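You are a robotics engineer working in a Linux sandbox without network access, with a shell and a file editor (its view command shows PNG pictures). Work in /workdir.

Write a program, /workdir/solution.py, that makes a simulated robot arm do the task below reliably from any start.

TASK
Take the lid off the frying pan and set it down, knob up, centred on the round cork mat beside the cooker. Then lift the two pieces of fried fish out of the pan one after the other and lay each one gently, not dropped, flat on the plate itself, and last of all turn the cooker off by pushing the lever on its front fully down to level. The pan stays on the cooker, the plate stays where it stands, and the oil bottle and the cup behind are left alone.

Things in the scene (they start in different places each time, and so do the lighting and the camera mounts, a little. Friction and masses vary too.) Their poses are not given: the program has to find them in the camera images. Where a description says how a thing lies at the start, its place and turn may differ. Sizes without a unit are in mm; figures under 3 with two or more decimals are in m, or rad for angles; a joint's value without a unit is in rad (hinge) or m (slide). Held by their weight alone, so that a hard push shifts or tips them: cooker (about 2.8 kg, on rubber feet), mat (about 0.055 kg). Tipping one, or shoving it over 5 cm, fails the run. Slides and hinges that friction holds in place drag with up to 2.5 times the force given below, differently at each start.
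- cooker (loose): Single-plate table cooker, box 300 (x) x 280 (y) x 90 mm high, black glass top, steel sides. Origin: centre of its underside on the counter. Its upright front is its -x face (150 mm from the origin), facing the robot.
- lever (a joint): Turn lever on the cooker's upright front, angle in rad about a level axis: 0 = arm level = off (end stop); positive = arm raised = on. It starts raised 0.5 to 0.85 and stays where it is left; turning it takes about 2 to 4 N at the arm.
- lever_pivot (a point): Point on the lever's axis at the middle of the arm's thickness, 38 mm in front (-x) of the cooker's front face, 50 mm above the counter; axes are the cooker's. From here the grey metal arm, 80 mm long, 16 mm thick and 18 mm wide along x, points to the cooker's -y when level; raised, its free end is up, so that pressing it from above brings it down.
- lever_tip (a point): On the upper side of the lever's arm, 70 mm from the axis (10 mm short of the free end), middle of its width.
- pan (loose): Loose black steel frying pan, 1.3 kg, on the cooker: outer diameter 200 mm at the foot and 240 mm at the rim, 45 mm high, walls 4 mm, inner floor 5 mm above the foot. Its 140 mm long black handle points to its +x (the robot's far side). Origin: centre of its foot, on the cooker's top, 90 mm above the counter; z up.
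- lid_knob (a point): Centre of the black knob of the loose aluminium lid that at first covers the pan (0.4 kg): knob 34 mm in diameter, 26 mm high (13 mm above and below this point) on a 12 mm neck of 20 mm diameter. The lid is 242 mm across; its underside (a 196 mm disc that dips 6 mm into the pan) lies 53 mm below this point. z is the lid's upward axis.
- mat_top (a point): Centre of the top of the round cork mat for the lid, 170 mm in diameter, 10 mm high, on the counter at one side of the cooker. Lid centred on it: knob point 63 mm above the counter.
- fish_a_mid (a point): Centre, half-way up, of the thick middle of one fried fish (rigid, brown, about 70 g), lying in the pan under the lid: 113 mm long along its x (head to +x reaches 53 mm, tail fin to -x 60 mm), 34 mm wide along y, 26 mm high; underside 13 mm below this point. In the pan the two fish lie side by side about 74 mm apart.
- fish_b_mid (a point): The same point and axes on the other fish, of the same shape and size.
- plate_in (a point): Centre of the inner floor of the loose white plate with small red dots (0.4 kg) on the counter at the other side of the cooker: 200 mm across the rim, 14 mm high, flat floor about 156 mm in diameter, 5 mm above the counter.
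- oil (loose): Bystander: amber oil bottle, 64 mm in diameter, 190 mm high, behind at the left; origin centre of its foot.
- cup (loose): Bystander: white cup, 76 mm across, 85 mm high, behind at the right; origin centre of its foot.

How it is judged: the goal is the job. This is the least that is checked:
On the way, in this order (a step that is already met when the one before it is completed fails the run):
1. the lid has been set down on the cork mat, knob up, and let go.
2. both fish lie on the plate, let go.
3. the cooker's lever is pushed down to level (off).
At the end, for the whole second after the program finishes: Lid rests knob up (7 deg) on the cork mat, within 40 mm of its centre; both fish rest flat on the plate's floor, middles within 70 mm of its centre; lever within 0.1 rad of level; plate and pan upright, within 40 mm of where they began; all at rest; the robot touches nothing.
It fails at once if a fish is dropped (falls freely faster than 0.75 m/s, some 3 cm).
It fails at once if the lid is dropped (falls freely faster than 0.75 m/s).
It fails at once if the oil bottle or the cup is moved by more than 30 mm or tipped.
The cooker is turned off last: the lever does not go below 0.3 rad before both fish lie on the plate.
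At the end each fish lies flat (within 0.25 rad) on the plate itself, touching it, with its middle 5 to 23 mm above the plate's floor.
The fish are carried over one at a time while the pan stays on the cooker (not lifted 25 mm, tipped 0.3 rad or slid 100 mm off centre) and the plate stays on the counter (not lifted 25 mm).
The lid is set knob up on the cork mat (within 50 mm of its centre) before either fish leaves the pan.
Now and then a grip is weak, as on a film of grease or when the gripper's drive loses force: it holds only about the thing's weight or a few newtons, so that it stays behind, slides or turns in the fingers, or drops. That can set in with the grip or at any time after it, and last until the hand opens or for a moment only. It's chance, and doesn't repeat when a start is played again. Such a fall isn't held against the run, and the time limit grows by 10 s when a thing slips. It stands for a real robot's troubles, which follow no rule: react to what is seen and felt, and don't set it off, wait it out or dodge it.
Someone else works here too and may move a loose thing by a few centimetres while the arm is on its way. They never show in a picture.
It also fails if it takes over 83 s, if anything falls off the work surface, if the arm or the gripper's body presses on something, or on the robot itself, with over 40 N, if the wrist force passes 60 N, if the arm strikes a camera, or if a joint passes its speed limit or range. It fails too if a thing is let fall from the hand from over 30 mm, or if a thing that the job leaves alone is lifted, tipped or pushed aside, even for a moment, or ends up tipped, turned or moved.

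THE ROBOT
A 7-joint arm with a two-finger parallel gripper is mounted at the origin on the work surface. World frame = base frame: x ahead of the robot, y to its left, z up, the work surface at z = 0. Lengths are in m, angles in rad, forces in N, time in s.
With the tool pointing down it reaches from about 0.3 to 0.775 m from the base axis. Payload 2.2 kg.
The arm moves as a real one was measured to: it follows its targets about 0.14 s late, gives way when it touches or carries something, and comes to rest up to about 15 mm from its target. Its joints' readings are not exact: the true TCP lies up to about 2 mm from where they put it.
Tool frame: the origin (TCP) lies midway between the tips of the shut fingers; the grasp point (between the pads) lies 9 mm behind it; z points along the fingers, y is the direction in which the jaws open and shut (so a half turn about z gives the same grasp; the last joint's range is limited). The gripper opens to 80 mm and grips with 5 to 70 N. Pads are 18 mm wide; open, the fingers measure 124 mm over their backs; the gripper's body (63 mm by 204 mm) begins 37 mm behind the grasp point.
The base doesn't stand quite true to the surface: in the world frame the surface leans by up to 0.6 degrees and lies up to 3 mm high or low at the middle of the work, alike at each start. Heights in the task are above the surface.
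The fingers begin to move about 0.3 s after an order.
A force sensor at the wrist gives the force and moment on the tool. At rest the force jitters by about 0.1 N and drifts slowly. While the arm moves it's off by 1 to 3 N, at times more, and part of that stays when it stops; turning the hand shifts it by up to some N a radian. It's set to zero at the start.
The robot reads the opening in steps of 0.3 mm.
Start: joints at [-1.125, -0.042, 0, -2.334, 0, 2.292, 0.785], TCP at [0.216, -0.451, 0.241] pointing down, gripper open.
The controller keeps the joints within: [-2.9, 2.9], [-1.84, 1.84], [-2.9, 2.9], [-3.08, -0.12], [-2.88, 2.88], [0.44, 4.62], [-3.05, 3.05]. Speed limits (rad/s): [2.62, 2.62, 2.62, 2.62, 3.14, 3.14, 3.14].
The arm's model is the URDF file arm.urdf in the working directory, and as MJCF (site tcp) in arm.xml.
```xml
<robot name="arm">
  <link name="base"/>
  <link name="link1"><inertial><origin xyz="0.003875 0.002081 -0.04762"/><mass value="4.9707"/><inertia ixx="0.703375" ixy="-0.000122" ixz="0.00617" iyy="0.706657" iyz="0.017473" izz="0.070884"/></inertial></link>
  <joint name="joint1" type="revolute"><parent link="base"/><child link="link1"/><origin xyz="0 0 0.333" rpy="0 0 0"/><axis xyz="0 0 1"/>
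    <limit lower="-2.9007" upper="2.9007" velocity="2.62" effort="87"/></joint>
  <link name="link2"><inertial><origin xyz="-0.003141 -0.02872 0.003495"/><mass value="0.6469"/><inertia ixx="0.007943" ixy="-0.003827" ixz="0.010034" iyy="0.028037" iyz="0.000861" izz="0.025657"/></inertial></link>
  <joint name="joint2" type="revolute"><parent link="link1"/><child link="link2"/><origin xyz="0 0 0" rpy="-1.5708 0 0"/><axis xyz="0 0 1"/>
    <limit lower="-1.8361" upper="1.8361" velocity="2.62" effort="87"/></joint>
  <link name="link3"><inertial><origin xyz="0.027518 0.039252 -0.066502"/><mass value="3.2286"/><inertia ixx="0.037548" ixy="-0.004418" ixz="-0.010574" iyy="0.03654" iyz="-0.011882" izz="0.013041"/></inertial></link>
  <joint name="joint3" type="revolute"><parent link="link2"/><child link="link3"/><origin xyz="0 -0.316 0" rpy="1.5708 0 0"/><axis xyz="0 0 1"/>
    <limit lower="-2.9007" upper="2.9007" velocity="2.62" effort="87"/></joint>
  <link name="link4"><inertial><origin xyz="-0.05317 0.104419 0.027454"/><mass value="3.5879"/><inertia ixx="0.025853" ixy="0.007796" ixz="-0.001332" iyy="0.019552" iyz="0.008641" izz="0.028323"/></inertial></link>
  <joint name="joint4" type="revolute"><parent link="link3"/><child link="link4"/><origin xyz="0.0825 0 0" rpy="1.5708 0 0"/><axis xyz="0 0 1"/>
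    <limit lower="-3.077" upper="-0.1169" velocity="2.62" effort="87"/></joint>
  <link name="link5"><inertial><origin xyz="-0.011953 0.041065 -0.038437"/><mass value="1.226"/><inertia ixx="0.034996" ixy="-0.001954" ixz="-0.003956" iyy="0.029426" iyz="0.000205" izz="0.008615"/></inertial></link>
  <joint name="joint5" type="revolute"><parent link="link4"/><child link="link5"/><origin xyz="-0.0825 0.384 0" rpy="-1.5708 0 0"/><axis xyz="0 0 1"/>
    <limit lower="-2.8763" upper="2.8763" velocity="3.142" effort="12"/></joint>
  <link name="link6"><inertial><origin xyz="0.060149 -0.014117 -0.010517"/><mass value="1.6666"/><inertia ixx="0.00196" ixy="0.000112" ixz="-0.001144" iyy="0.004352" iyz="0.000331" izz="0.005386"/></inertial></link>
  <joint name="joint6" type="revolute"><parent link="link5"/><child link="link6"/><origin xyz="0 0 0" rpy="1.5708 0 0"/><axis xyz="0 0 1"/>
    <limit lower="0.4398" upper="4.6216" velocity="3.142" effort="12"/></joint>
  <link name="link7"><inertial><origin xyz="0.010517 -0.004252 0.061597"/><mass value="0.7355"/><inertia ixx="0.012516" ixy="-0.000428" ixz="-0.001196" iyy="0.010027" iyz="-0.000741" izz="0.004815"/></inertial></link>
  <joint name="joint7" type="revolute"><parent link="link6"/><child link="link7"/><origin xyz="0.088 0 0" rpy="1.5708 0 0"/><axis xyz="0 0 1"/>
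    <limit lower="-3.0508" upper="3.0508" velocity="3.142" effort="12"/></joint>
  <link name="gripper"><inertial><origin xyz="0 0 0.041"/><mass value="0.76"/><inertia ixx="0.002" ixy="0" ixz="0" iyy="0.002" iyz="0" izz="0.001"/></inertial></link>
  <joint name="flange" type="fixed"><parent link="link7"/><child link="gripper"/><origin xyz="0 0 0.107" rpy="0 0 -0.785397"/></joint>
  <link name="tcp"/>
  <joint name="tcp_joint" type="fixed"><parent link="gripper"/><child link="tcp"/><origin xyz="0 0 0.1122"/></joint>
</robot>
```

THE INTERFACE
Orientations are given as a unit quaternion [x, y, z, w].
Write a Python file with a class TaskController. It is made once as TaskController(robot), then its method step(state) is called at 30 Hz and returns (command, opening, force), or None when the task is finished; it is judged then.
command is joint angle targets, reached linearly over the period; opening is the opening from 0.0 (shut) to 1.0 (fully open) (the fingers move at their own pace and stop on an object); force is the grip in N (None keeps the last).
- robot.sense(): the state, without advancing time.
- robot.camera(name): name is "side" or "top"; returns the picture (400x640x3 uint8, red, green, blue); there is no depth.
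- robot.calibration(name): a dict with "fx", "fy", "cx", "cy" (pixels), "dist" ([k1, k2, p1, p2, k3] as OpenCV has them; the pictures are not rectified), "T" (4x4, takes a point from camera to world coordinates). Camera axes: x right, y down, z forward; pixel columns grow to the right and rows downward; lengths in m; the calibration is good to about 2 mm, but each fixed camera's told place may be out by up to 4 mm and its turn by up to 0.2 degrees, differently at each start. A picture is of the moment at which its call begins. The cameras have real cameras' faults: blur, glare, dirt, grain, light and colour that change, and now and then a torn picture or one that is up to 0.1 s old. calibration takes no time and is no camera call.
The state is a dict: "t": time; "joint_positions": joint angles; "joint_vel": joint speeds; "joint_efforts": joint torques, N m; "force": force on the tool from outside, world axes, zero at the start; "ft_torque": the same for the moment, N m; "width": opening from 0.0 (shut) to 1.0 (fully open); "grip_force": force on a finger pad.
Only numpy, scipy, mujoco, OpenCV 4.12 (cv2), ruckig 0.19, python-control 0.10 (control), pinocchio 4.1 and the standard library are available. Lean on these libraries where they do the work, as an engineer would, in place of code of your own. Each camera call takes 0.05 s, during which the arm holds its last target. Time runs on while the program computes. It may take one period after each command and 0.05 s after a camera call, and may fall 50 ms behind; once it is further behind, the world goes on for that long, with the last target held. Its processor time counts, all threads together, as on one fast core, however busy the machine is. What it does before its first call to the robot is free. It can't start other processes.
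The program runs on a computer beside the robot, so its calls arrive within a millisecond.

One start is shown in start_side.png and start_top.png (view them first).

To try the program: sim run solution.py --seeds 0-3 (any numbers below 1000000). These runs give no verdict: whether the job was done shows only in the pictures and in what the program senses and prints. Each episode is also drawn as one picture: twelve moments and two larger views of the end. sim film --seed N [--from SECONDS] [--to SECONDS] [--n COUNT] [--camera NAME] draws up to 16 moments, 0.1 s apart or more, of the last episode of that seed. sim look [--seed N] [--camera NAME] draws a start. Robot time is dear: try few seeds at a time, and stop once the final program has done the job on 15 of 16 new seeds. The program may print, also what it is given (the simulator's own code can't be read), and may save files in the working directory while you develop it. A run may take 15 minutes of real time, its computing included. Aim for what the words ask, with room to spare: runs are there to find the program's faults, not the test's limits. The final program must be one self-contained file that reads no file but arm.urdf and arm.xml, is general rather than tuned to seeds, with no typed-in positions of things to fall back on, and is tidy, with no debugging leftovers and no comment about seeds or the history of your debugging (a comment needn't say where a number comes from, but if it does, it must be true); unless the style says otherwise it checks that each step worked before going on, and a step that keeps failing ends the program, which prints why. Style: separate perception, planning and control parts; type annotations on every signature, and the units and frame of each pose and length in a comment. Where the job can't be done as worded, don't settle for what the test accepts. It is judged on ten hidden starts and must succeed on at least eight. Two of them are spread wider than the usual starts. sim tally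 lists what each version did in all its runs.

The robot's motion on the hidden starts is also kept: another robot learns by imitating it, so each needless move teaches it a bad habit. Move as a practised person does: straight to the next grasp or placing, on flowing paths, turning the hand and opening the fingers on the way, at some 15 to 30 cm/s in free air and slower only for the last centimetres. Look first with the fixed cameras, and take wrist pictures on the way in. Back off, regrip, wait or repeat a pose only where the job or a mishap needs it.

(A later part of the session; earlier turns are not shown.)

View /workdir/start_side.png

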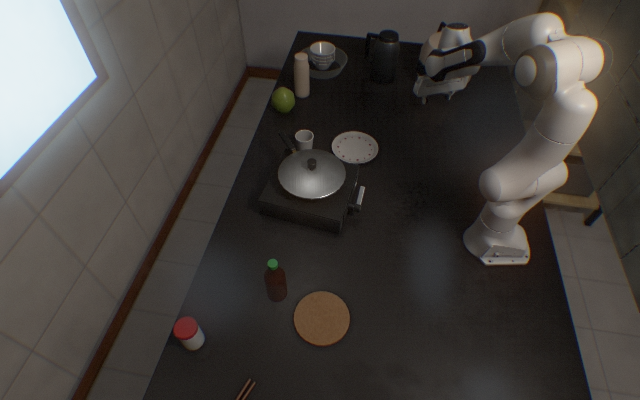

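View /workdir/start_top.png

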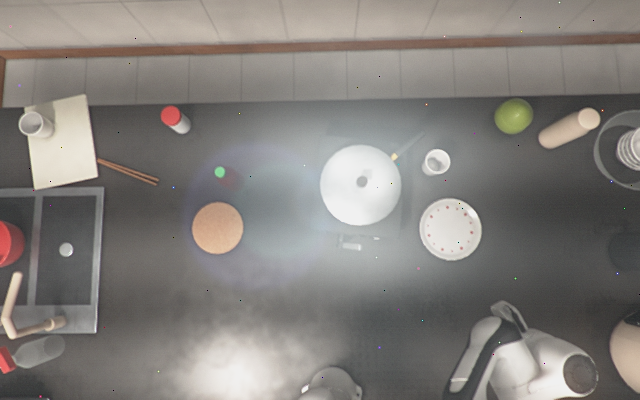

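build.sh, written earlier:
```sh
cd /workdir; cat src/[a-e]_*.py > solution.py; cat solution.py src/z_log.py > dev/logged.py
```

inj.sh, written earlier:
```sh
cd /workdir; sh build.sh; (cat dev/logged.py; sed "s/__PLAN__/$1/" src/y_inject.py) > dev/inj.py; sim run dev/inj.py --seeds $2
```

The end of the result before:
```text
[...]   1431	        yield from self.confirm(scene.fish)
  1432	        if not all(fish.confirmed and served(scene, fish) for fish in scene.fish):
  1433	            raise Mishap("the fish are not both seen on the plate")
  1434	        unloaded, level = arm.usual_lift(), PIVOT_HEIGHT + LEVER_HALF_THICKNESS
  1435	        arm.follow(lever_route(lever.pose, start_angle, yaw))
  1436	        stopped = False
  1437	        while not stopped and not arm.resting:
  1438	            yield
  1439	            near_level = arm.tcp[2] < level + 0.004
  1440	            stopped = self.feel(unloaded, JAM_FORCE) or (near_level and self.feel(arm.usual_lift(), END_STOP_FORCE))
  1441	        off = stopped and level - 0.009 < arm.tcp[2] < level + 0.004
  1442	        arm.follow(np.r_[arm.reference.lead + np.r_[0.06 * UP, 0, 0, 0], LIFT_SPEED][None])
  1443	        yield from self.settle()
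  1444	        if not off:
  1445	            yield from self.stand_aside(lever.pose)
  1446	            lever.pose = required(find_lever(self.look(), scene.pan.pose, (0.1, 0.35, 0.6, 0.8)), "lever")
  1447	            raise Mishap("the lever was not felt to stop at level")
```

```bash
cd /workdir && cat dev/ed.py; for f in src/[a-e]_*.py; do awk -v f=$f 'length>120{print f":"NR": "$0}' $f; done; sed -n 282,290p solution.py; cat inj.sh; cat src/z_log.py
```

```text
class Ed:
    def __init__(e,p): e.p='/workdir/src/'+p; e.s=open(e.p).read()
    def rep(e,a,b):
        assert e.s.count(a)==1,(e.s.count(a),a)
        e.s=e.s.replace(a,b); return e
    def between(e,a,b,new):
        i=e.s.index(a);j=e.s.index(b,i) if b else len(e.s);e.s=e.s[:i]+new+e.s[j:]; return e
    def save(e): open(e.p,'w').write(e.s)
src/b_perception.py:35:         self.matrix = np.array([[calibration["fx"], 0, calibration["cx"]], [0, calibration["fy"], calibration["cy"]], [0, 0, 1]])
src/b_perception.py:273:     """For each thing, the largest share of its outline that a camera would see if it lay within `slack` (m) of its pose."""
src/b_perception.py:305:         on_cooker = np.all(np.abs((points[..., :2] - self.cooker[:2]) @ rotation_of(self.cooker)[:2, :2]) < COOKER_HALF, axis=-1)
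src/b_perception.py:307:                           level_distance(points, self.plate.pose) < PLATE_RADIUS], [PAN_FLOOR, COOKER_TOP, PLATE_FLOOR], 0.0)
src/b_perception.py:366:     for outline, z, radius, top in ((BOTTLE, BOTTLE_TOP - 0.008, BOTTLE_RADIUS, BOTTLE_TOP), (CUP, CUP_TOP, CUP_RADIUS, CUP_TOP)):
src/b_perception.py:391: def find_fallen_fish(views: Sequence[View], scene: Scene, centre: Array, reach: float, taken: Sequence[Array]) -> Sighting:
src/b_perception.py:414:     """The lid within `reach` (m) of a point (m, world): level on the pan, cooker, mat or counter, or else tilted at any height."""
src/b_perception.py:421:     level = max((at_height(z + LID_RIM, [(0, 0, 0)]) for z in (PAN_TOP - LID_DIP, COOKER_TOP, MAT_TOP, 0.0)), key=evidence)
src/b_perception.py:426:         tilts = [(0, size * np.cos(way), size * np.sin(way)) for size in (0.2, 0.45) for way in np.arange(8) * np.pi / 4]
src/c_planning.py:49:     round_things = [(scene.pan.pose, PAN_RADIUS, PAN_TOP), (scene.plate.pose, PLATE_RADIUS, PLATE_TOP), *scene.bystanders]
src/c_planning.py:122:     stretched = np.interp(np.linalg.norm(path[1:, :2], axis=1), (0.7, 0.78), (1.0, 0.45))  # the elbow moves fast out there
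src/c_planning.py:128:     """Of the yaws (rad) that differ from `yaw` by half turns, the one nearest `near` that the wrist reaches at a place."""
src/c_planning.py:149:     """Hand pose, at a yaw (rad), that sets the lid on the mat's centre, or as near it as leaves the neighbours alone."""
src/c_planning.py:214:                 and all(obstacle.distance(spines).min() > 0.012 for obstacle in obstacles if obstacle.top > floor + 0.002)
src/c_planning.py:222:     """The fish to take first: one propped up, then one within the fingers' reach, then the one nearer the hand's pose."""
src/c_planning.py:233:     if fish.pose[2] > PLATE_FLOOR + 0.02 or level_distance(spine(fish.pose), scene.plate.pose).max() > PLATE_FLOOR_RADIUS:
src/c_planning.py:244:     yaws, asides = (grid.ravel() for grid in np.meshgrid(np.arange(0, np.pi, 0.06), (-0.043, -0.038, -0.033, 0.033, 0.038, 0.043)))
src/c_planning.py:250:     cost = (30 * np.maximum(0.01 - room_at(poses, parts, obstacles), 0) + 6 * np.maximum(0.025 - room_at(poses, parts, tall), 0)
src/c_planning.py:257:         cost += 6 * np.maximum(0.025 - room_at(other_half, parts, tall), 0) - 0.4 * level_distance(poses, scene.pan.pose)
src/d_control.py:109:                 needed = max(np.linalg.norm(step[:3]) / self.route[self.index, 6], np.linalg.norm(step[3:]) / TURN_SPEED)
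src/d_control.py:196:         """The next period's command at a time (s). Before a picture it leads by half the pause, to keep the pace even."""
src/e_task.py:104:         """One picture on the move, if a camera sees the target or another, unconfirmed thing. True if the target moved."""
src/e_task.py:121:         moved = [thing for thing, share in zip(things, shares[:, self.last_camera]) if share and self.track(thing, [view])]
src/e_task.py:190:             parts, obstacles = hand_parts(max(arm.width, opening or 0.0), self.load), obstacles_in(self.scene, self.held)
src/e_task.py:276:     def touch_down(self, goal: Callable[[], Array], support: Thing | None = None, opening: float | None = None) -> Steps:


def edge_directions(view: View, channel: Channel, grid: Array) -> Array:
    """Brightness gradient (x, y) over a level grid, scaled to a length of about 1 on any clear edge."""
    values, clear = view.sample(channel, grid)
    gradient = np.stack(np.gradient(cv2.GaussianBlur(values, (0, 0), 0.7)), axis=-1)
    size = np.hypot(gradient[..., 0], gradient[..., 1])
    return gradient * (clear / (size + 2 * np.median(size[::3, ::3]) + 0.1 * channel.half_match))[..., None]

cd /workdir; sh build.sh; (cat dev/logged.py; sed "s/__PLAN__/$1/" src/y_inject.py) > dev/inj.py; sim run dev/inj.py --seeds $2


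import pickle as _pk, time as _tm
_TC=TaskController
class _Rob:
    def __init__(s,r): s.r=r; s.pics=[]; s.own=None
    def sense(s): return s.r.sense()
    def calibration(s,n): return s.r.calibration(n)
    def camera(s,n):
        st=s.r.sense(); im=s.r.camera(n); s.pics.append((st['t'],n,im,st['joint_positions'],st['width'],None if s.own.held is None else ('lid' if s.own.load is LID else 'fish'))); return im
_NAMES={id(LID):'lid',id(MAT):'mat',id(PLATE):'plate',id(PAN):'pan',id(FISH):'fish',id(LEVER):'lever',id(CUP):'cup',id(BOTTLE):'oil'}
_EV=[];_NOW=[0.];_search=search
def search(views,outline,centre,*a,**k):
    r=_search(views,outline,centre,*a,**k); _EV.append((_NOW[0],_NAMES.get(id(outline)),'+'.join(v.camera.name for v in views),np.array(centre[:3]),r.pose.copy(),r.quality,r.in_view)); return r
class TaskController(_TC):
    def __init__(s,r):
        s.rb=_Rob(r); s.rb.own=s; super().__init__(s.rb); s.log=[]
    def track(s,th,views):
        b=th.pose.copy(); m=super().track(th,views)
        if m: print('  %.1f %s moved'%(s.arm.time,_NAMES[id(th.outline)]),((th.pose-b)[:2]*1e3).round(1),'+'.join(v.camera.name for v in views),'q %.2f v %.2f'%_EV[-1][-2:])
        return m
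    def step(s,st):
        _NOW[0]=st['t']
        try: c=super().step(st)
        except Exception:
            import traceback; print(traceback.format_exc()); c=None
        s.log.append((st,c,s.arm.reference.pose,s.arm.due))
        if c is None:
            cal={n:s.rb.calibration(n) for n in CAMERAS}; n=int(cal['top']['T'][0,3]*1e7%1e5)
            for k in CAMERAS: s.rb.camera(k)
            sc=getattr(s,'scene',None)
            if sc: print('id',n,'t %.1f'%st['t'],'lid-mat',((sc.lid.pose-sc.mat.pose)[:2]*1e3).round(1),sc.lid.confirmed,'fish',[(((f.pose-sc.plate.pose)[:2]*1e3).round().tolist(),f.confirmed) for f in sc.fish])
            _pk.dump(dict(log=s.log,n=len(s.rb.pics),cal=cal,ev=_EV,org=[c.origin for c in s.cameras]),open('data/run%d.pkl'%n,'wb'))
            for i in range(0,len(s.rb.pics),30): _pk.dump(s.rb.pics[i:i+30],open('data/pics%d_%d.pkl'%(n,i),'wb'))
        return c
```

```bash
cd /workdir && PYTHONPATH=dev python - <<'EOF'
from ed import Ed
e=Ed('b_perception.py')
e.rep('''        self.matrix = np.array([[calibration["fx"], 0, calibration["cx"]], [0, calibration["fy"], calibration["cy"]], [0, 0, 1]])
''','''        fx, fy, cx, cy = (calibration[key] for key in ("fx", "fy", "cx", "cy"))
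        self.matrix = np.array([[fx, 0, cx], [0, fy, cy], [0, 0, 1]])
''')
e.rep('"""For each thing, the largest share of its outline that a camera would see if it lay within `slack` (m) of its pose."""','"""For each thing, the largest share of its outline that a camera would see within `slack` (m) of its pose."""')
e.between('        on_cooker = np.all(','    def track(self, thing: Thing, views','''        from_cooker = (points[..., :2] - self.cooker[:2]) @ rotation_of(self.cooker)[:2, :2]  # m, the cooker's axes
        on_cooker = np.all(np.abs(from_cooker) < COOKER_HALF, axis=-1)
        in_pan = level_distance(points, self.pan.pose) < PAN_RADIUS
        on_plate = level_distance(points, self.plate.pose) < PLATE_RADIUS
        return np.select([in_pan, on_cooker, on_plate], [PAN_FLOOR, COOKER_TOP, PLATE_FLOOR], 0.0)

''')
e.rep('''BOTTLE_RADIUS, BOTTLE_TOP), (CUP, CUP_TOP''','''BOTTLE_RADIUS, BOTTLE_TOP),
                                    (CUP, CUP_TOP''')
e.rep('''def find_fallen_fish(views: Sequence[View], scene: Scene, centre: Array, reach: float, taken: Sequence[Array]) -> Sighting:''','''def find_fallen_fish(views: Sequence[View], scene: Scene, centre: Array, reach: float,
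                     taken: Sequence[Array]) -> Sighting:''')
e.rep('''    propped = [sighting for sighting in fits if sighting.quality > lying.quality + 0.04 and sighting.in_view > 1.5
               and''','''    raised = [sighting for sighting in fits if sighting.quality > lying.quality + 0.04 and sighting.in_view > 1.5
              and''').rep('max(propped,','max(raised,')
e.rep('"""The lid within `reach` (m) of a point (m, world): level on the pan, cooker, mat or counter, or else tilted at any height."""','"""The lid within `reach` (m) of a point (m, world): level on the pan, cooker, mat or counter, or else tilted."""')
e.rep('''    level = max((at_height(z + LID_RIM, [(0, 0, 0)]) for z in (PAN_TOP - LID_DIP, COOKER_TOP, MAT_TOP, 0.0)), key=evidence)
''','''    undersides = (PAN_TOP - LID_DIP, COOKER_TOP, MAT_TOP, 0.0)  # m
    level = max((at_height(z + LID_RIM, [(0, 0, 0)]) for z in undersides), key=evidence)
''')
e.rep('''        tilts = [(0, size * np.cos(way), size * np.sin(way)) for size in (0.2, 0.45) for way in np.arange(8) * np.pi / 4]
''','''        ways = np.arange(8) * np.pi / 4
        tilts = [(0, size * np.cos(way), size * np.sin(way)) for size in (0.2, 0.45) for way in ways]
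''').save()
e=Ed('c_planning.py')
e.rep('''PLATE_RADIUS, PLATE_TOP), *scene.bystanders]''','''PLATE_RADIUS, PLATE_TOP),
                    *scene.bystanders]''')
e.rep('''    stretched = np.interp(np.linalg.norm(path[1:, :2], axis=1), (0.7, 0.78), (1.0, 0.45))  # the elbow moves fast out there
''','''    reach = np.linalg.norm(path[1:, :2], axis=1)
    stretched = np.interp(reach, (0.7, 0.78), (1.0, 0.45))  # slower far out, where the elbow moves fast
''')
e.rep('"""Of the yaws (rad) that differ from `yaw` by half turns, the one nearest `near` that the wrist reaches at a place."""','"""`yaw` give or take half turns: the one nearest `near` (rad) that the wrist reaches at a place (m, world)."""')
e.rep('"""Hand pose, at a yaw (rad), that sets the lid on the mat\'s centre, or as near it as leaves the neighbours alone."""','"""Hand pose, at a yaw (rad), that sets the lid on the mat\'s centre, or as near it as spares the neighbours."""')
e.rep('''    floor, obstacles = scene.ground(fish.pose), obstacles_round(scene, fish)
''','''    floor, obstacles = scene.ground(fish.pose), obstacles_round(scene, fish)
    walls = [obstacle for obstacle in obstacles if obstacle.top > floor + 0.002]
''').rep('all(obstacle.distance(spines).min() > 0.012 for obstacle in obstacles if obstacle.top > floor + 0.002)','all(wall.distance(spines).min() > 0.012 for wall in walls)')
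e.rep('"""The fish to take first: one propped up, then one within the fingers\' reach, then the one nearer the hand\'s pose."""','"""The fish to take first: one propped up, then one free to take, then the one nearer the hand\'s pose."""')
e.rep('''    if fish.pose[2] > PLATE_FLOOR + 0.02 or level_distance(spine(fish.pose), scene.plate.pose).max() > PLATE_FLOOR_RADIUS:
''','''    outermost = level_distance(spine(fish.pose), scene.plate.pose).max()
    if fish.pose[2] > PLATE_FLOOR + 0.02 or outermost > PLATE_FLOOR_RADIUS:
''')
e.rep('''    yaws, asides = (grid.ravel() for grid in np.meshgrid(np.arange(0, np.pi, 0.06), (-0.043, -0.038, -0.033, 0.033, 0.038, 0.043)))
''','''    choices = np.meshgrid(np.arange(0, np.pi, 0.06), (-0.043, -0.038, -0.033, 0.033, 0.038, 0.043))
    yaws, asides = (grid.ravel() for grid in choices)  # rad, and m sideways from the plate's centre
''')
e.rep('''parts, obstacles), 0) + 6 * np.maximum(0.025 - room_at(poses, parts, tall), 0)''','''parts, obstacles), 0)
            + 6 * np.maximum(0.025 - room_at(poses, parts, tall), 0)''')
e.rep('''room_at(other_half, parts, tall), 0) - 0.4 * level''','''room_at(other_half, parts, tall), 0)
        cost -= 0.4 * level''').save()
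e=Ed('d_control.py')
e.rep('''self.route[self.index, 6], np.linalg.norm(step[3:])''','''self.route[self.index, 6],
                             np.linalg.norm(step[3:])''')
e.rep('"""The next period\'s command at a time (s). Before a picture it leads by half the pause, to keep the pace even."""','"""The next period\'s command at a time (s). Before a picture it leads by half the pause, for an even pace."""').save()
e=Ed('e_task.py')
e.rep('"""One picture on the move, if a camera sees the target or another, unconfirmed thing. True if the target moved."""','"""One picture on the move, if a camera sees the target or an unconfirmed thing. True if the target moved."""')
e.rep('''        moved = [thing for thing, share in zip(things, shares[:, self.last_camera]) if share and self.track(thing, [view])]
''','''        seen = [thing for thing, share in zip(things, shares[:, self.last_camera]) if share]
        moved = [thing for thing in seen if self.track(thing, [view])]
''')
e.rep('''            parts, obstacles = hand_parts(max(arm.width, opening or 0.0), self.load), obstacles_in(self.scene, self.held)
''','''            parts = hand_parts(max(arm.width, opening or 0.0), self.load)
            obstacles = obstacles_in(self.scene, self.held)
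''')
e.rep('''support: Thing | None = None, opening: float | None = None) -> Steps:''','''support: Thing | None = None,
                   opening: float | None = None) -> Steps:''').save()
EOF
sh build.sh; awk 'length>120{print NR}' solution.py
python - <<'EOF'
import ast,re,collections
s=open('/workdir/solution.py').read(); t=ast.parse(s)
for n in ast.walk(t):
    if isinstance(n,ast.FunctionDef):
        if n.returns is None or any(a.annotation is None and a.arg!='self' for a in n.args.args): print('annot',n.name)
c=collections.Counter(re.findall(r'[A-Za-z_]\w*',s))
names=set()
for n in ast.walk(t):
    if isinstance(n,(ast.FunctionDef,ast.ClassDef)): names.add(n.name)
    if isinstance(n,ast.Name) and isinstance(n.ctx,ast.Store): names.add(n.id)
    if isinstance(n,ast.alias): names.add(n.asname or n.name)
    if isinstance(n,ast.Attribute) and isinstance(n.ctx,ast.Store): names.add(n.attr)
print([n for n in names if c[n]<2])
EOF
grep -n -i "seed\|debug\|todo" solution.py; cat src/y_inject.py; sim tally | tail -30
```

```text
['TaskController', 'annotations']

_PLAN=__PLAN__
_T2=TaskController
class TaskController(_T2):
    ng=0;was=None;t0=None;done=False
    def step(s,st):
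        c=super().step(st)
        n=int(s.rb.calibration('top')['T'][0,3]*1e7%1e5)
        if s.held is not None and s.was is None: s.ng+=1;s.t0=st['t']
        s.was=s.held
        for k,dt in _PLAN.get(n,[]):
            if c and s.ng==k and s.held is not None and dt-.3<=st['t']-s.t0<dt-.3+.17:
                if not s.done: print('  inject %.1f'%(st['t']+.3),s.arm.tcp.round(3))
                s.done=True; c=(c[0],.6,c[2])
        return c
version 1, dev/cap.py: 2 runs, on seeds 0-1; peak wrist force 0 N, highest fall 0 mm, largest shift of a thing to be left alone 0 mm
version 2, dev/cap.py: 16 runs, on seeds 0-15; peak wrist force 0 N, highest fall 0 mm, largest shift of a thing to be left alone 0 mm
version 3, dev/ident.py: 1 runs, on seeds 0; peak wrist force 21 N, highest fall 0 mm, largest shift of a thing to be left alone 0 mm
version 4, dev/lidtest.py: 4 runs, on seeds 2,7,9,11; peak wrist force 6 N, highest fall 0 mm, largest shift of a thing to be left alone 0 mm
version 5, dev/logged.py: 2 runs, on seeds 2,7; peak wrist force 20 N, highest fall 0 mm, largest shift of a thing to be left alone 0 mm
version 6, dev/logged.py: 8 runs, on seeds 0-1,3-4,6,8-9,11; peak wrist force 16 N, highest fall 1 mm, largest shift of a thing to be left alone 2 mm
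version 7, dev/once.py: 1 runs, on seeds 4; peak wrist force 9 N, highest fall 1 mm, largest shift of a thing to be left alone 1 mm
version 8, dev/logged.py: 10 runs, on seeds 4,12,14,20-26; peak wrist force 30 N, highest fall 2 mm, largest shift of a thing to be left alone 12 mm
version 9, dev/inj.py: 4 runs, on seeds 0,2,6-7; peak wrist force 14 N, highest fall 59 mm, largest shift of a thing to be left alone 0 mm
version 10, dev/inj.py: 6 runs, on seeds 0,2-3,6-8; peak wrist force 15 N, highest fall 62 mm, largest shift of a thing to be left alone 0 mm
version 11, dev/inj.py: 6 runs, on seeds 0,2-3,6-8; peak wrist force 43 N, highest fall 113 mm, largest shift of a thing to be left alone 4 mm
version 12, dev/inj.py: 4 runs, on seeds 2-3,6,8; peak wrist force 14 N, highest fall 108 mm, largest shift of a thing to be left alone 0 mm
The program as it stands hasn't run.
```

```bash
cd /workdir && sh inj.sh "{74975:[(2,.9)]}" 1,3 2>&1 | tail -40
```

```text
seed 1: ran (26.94 s, 0.61 s of it while the program computed)
  peaks (forces smoothed over 0.04 s; joint_speed as a share of its limit): {'wrist_N': 11.74, 'joint_speed': 0.32}
  printed:
      22.3 fish moved [3.5 8.2] side q 0.82 v 1.00
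    id 23661 t 25.4 lid-mat [-14.7   0. ] True fish [([6.0, 33.0], True), ([0.0, -28.0], True)]
seed 3: ran (34.07 s, 0.73 s of it while the program computed)
  peaks (forces smoothed over 0.04 s; joint_speed as a share of its limit): {'wrist_N': 15.86, 'joint_speed': 0.43}; upsets: ['mat was moved 25 mm at 1.3 s']
  printed:
      4.6 mat moved [-12.7  22. ] top q 0.73 v 1.00
      inject 10.7 [ 0.586 -0.046  0.165]
    Trying again at 11.2 s: lost hold of the fish
    Gripping again at 16.8 s: the grip went weak
    id 74975 t 32.7 lid-mat [-0.5  1.1] True fish [([22.0, 25.0], True), ([-25.0, -28.0], True)]
seed 1 drawn, picture: /workdir/pics/film_66_1.png
seed 3 drawn, picture: /workdir/pics/film_66_3.png
2 run
```

View /workdir/pics/film_66_3.png

View /workdir/pics/film_66_1.png

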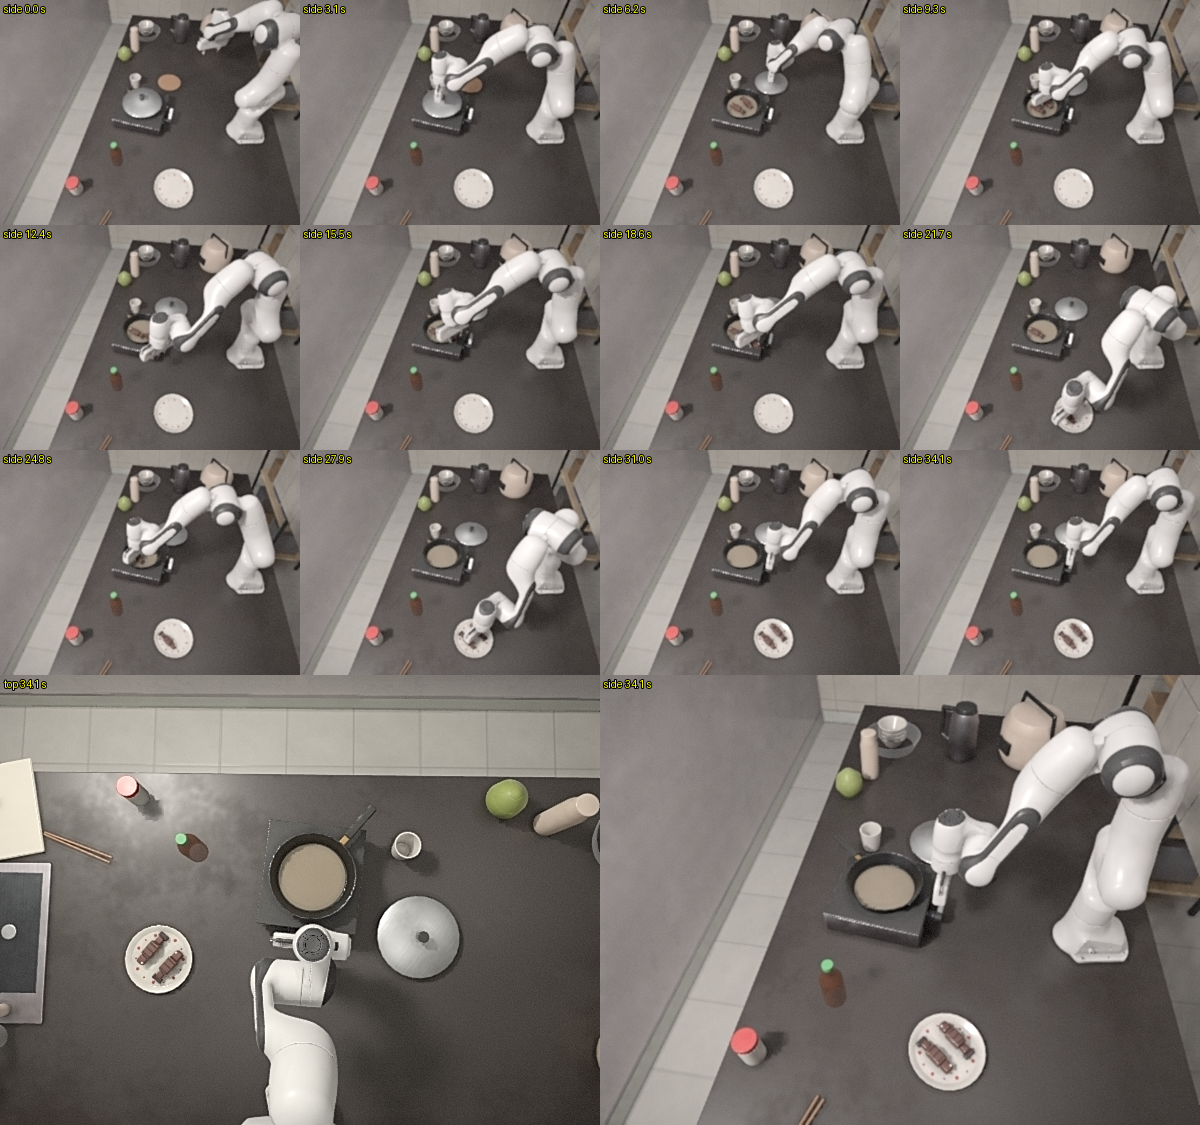

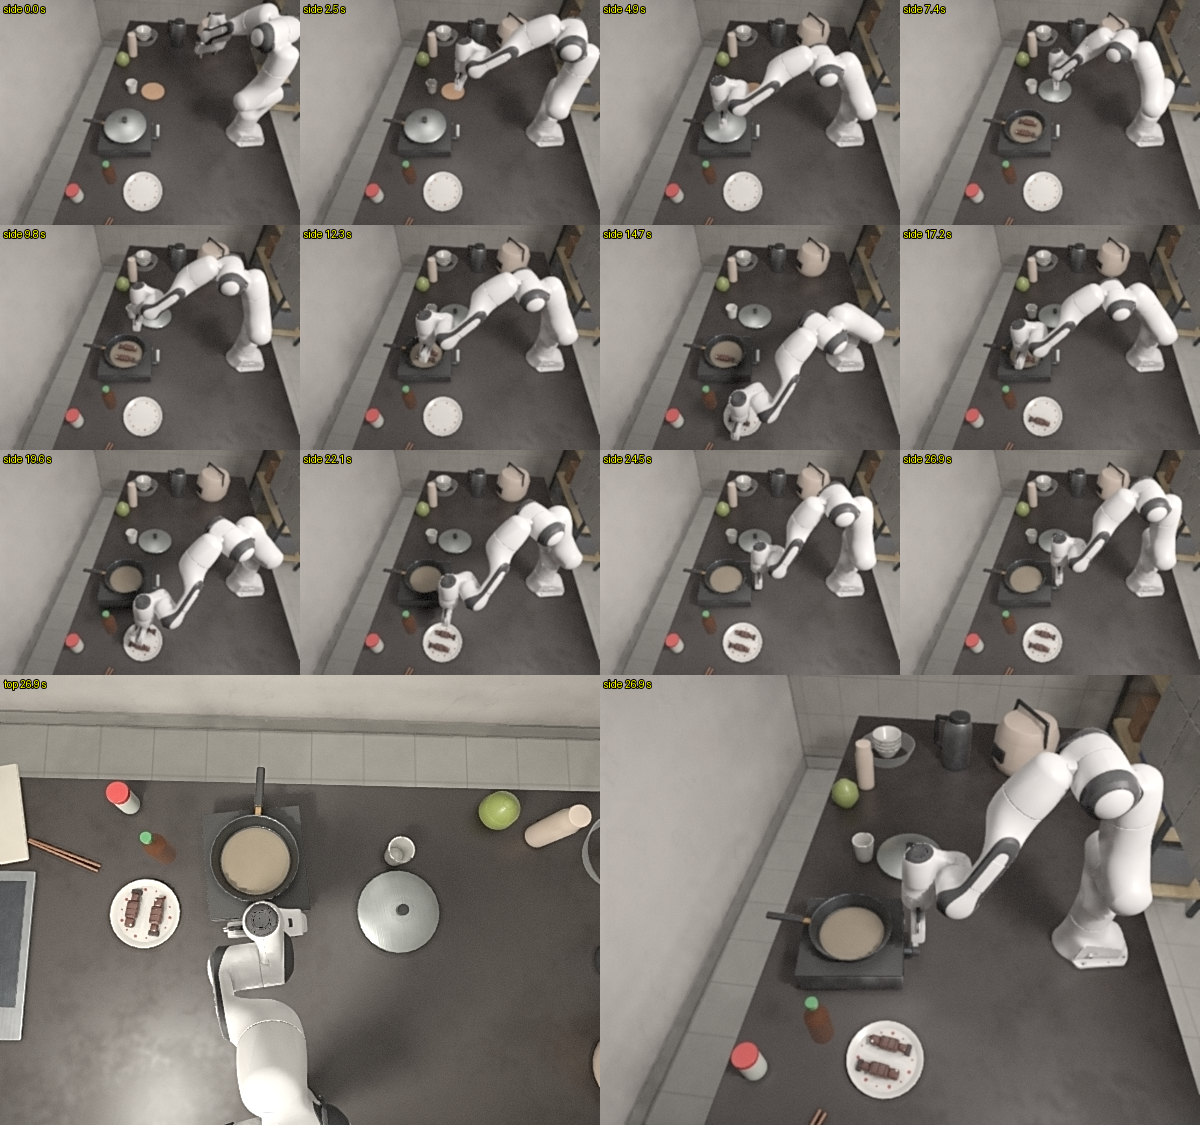

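```bash
cd /workdir && md5sum solution.py && sim run solution.py --seeds 100-107 2>&1 | tail -60
```

```text
dc5af618607c34e8a7374f3c7b26c9c0  solution.py
seed 100: ran (26.88 s, 0.22 s of it while the program computed)
  peaks (forces smoothed over 0.04 s; joint_speed as a share of its limit): {'wrist_N': 13.06, 'joint_speed': 0.28}
seed 101: ran (27.36 s, 0.24 s of it while the program computed)
  peaks (forces smoothed over 0.04 s; joint_speed as a share of its limit): {'wrist_N': 19.54, 'joint_speed': 0.34}
  printed:
    Gripping again at 10.2 s: the grip went weak
seed 102: ran (24.77 s, 0.16 s of it while the program computed)
  peaks (forces smoothed over 0.04 s; joint_speed as a share of its limit): {'wrist_N': 13.71, 'joint_speed': 0.32}; upsets: ['mat was moved 26 mm at 5.7 s']
seed 103: ran (27.31 s, 0.33 s of it while the program computed)
  peaks (forces smoothed over 0.04 s; joint_speed as a share of its limit): {'wrist_N': 11.95, 'joint_speed': 0.3}; upsets: ['mat was moved 18 mm at 5.9 s']
seed 104: ran (26.69 s, 0.12 s of it while the program computed)
  peaks (forces smoothed over 0.04 s; joint_speed as a share of its limit): {'wrist_N': 14.49, 'joint_speed': 0.24}
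seed 105: ran (25.7 s, 0.18 s of it while the program computed)
  peaks (forces smoothed over 0.04 s; joint_speed as a share of its limit): {'wrist_N': 13.19, 'joint_speed': 0.42}; upsets: ['mat was moved 29 mm at 5.4 s']
seed 106: ran (28.73 s, 0.33 s of it while the program computed)
  peaks (forces smoothed over 0.04 s; joint_speed as a share of its limit): {'wrist_N': 12.35, 'joint_speed': 0.3}
  printed:
    Gripping again at 10.7 s: the grip went weak
seed 107: ran (26.35 s, 0.18 s of it while the program computed)
  peaks (forces smoothed over 0.04 s; joint_speed as a share of its limit): {'wrist_N': 11.84, 'joint_speed': 0.31}
seed 100 drawn, picture: /workdir/pics/film_74_100.png
seed 101 drawn, picture: /workdir/pics/film_74_101.png
seed 102 drawn, picture: /workdir/pics/film_74_102.png
seed 103 drawn, picture: /workdir/pics/film_74_103.png
seed 104 drawn, picture: /workdir/pics/film_74_104.png
seed 105 drawn, picture: /workdir/pics/film_74_105.png
seed 106 drawn, picture: /workdir/pics/film_74_106.png
seed 107 drawn, picture: /workdir/pics/film_74_107.png
8 run
```

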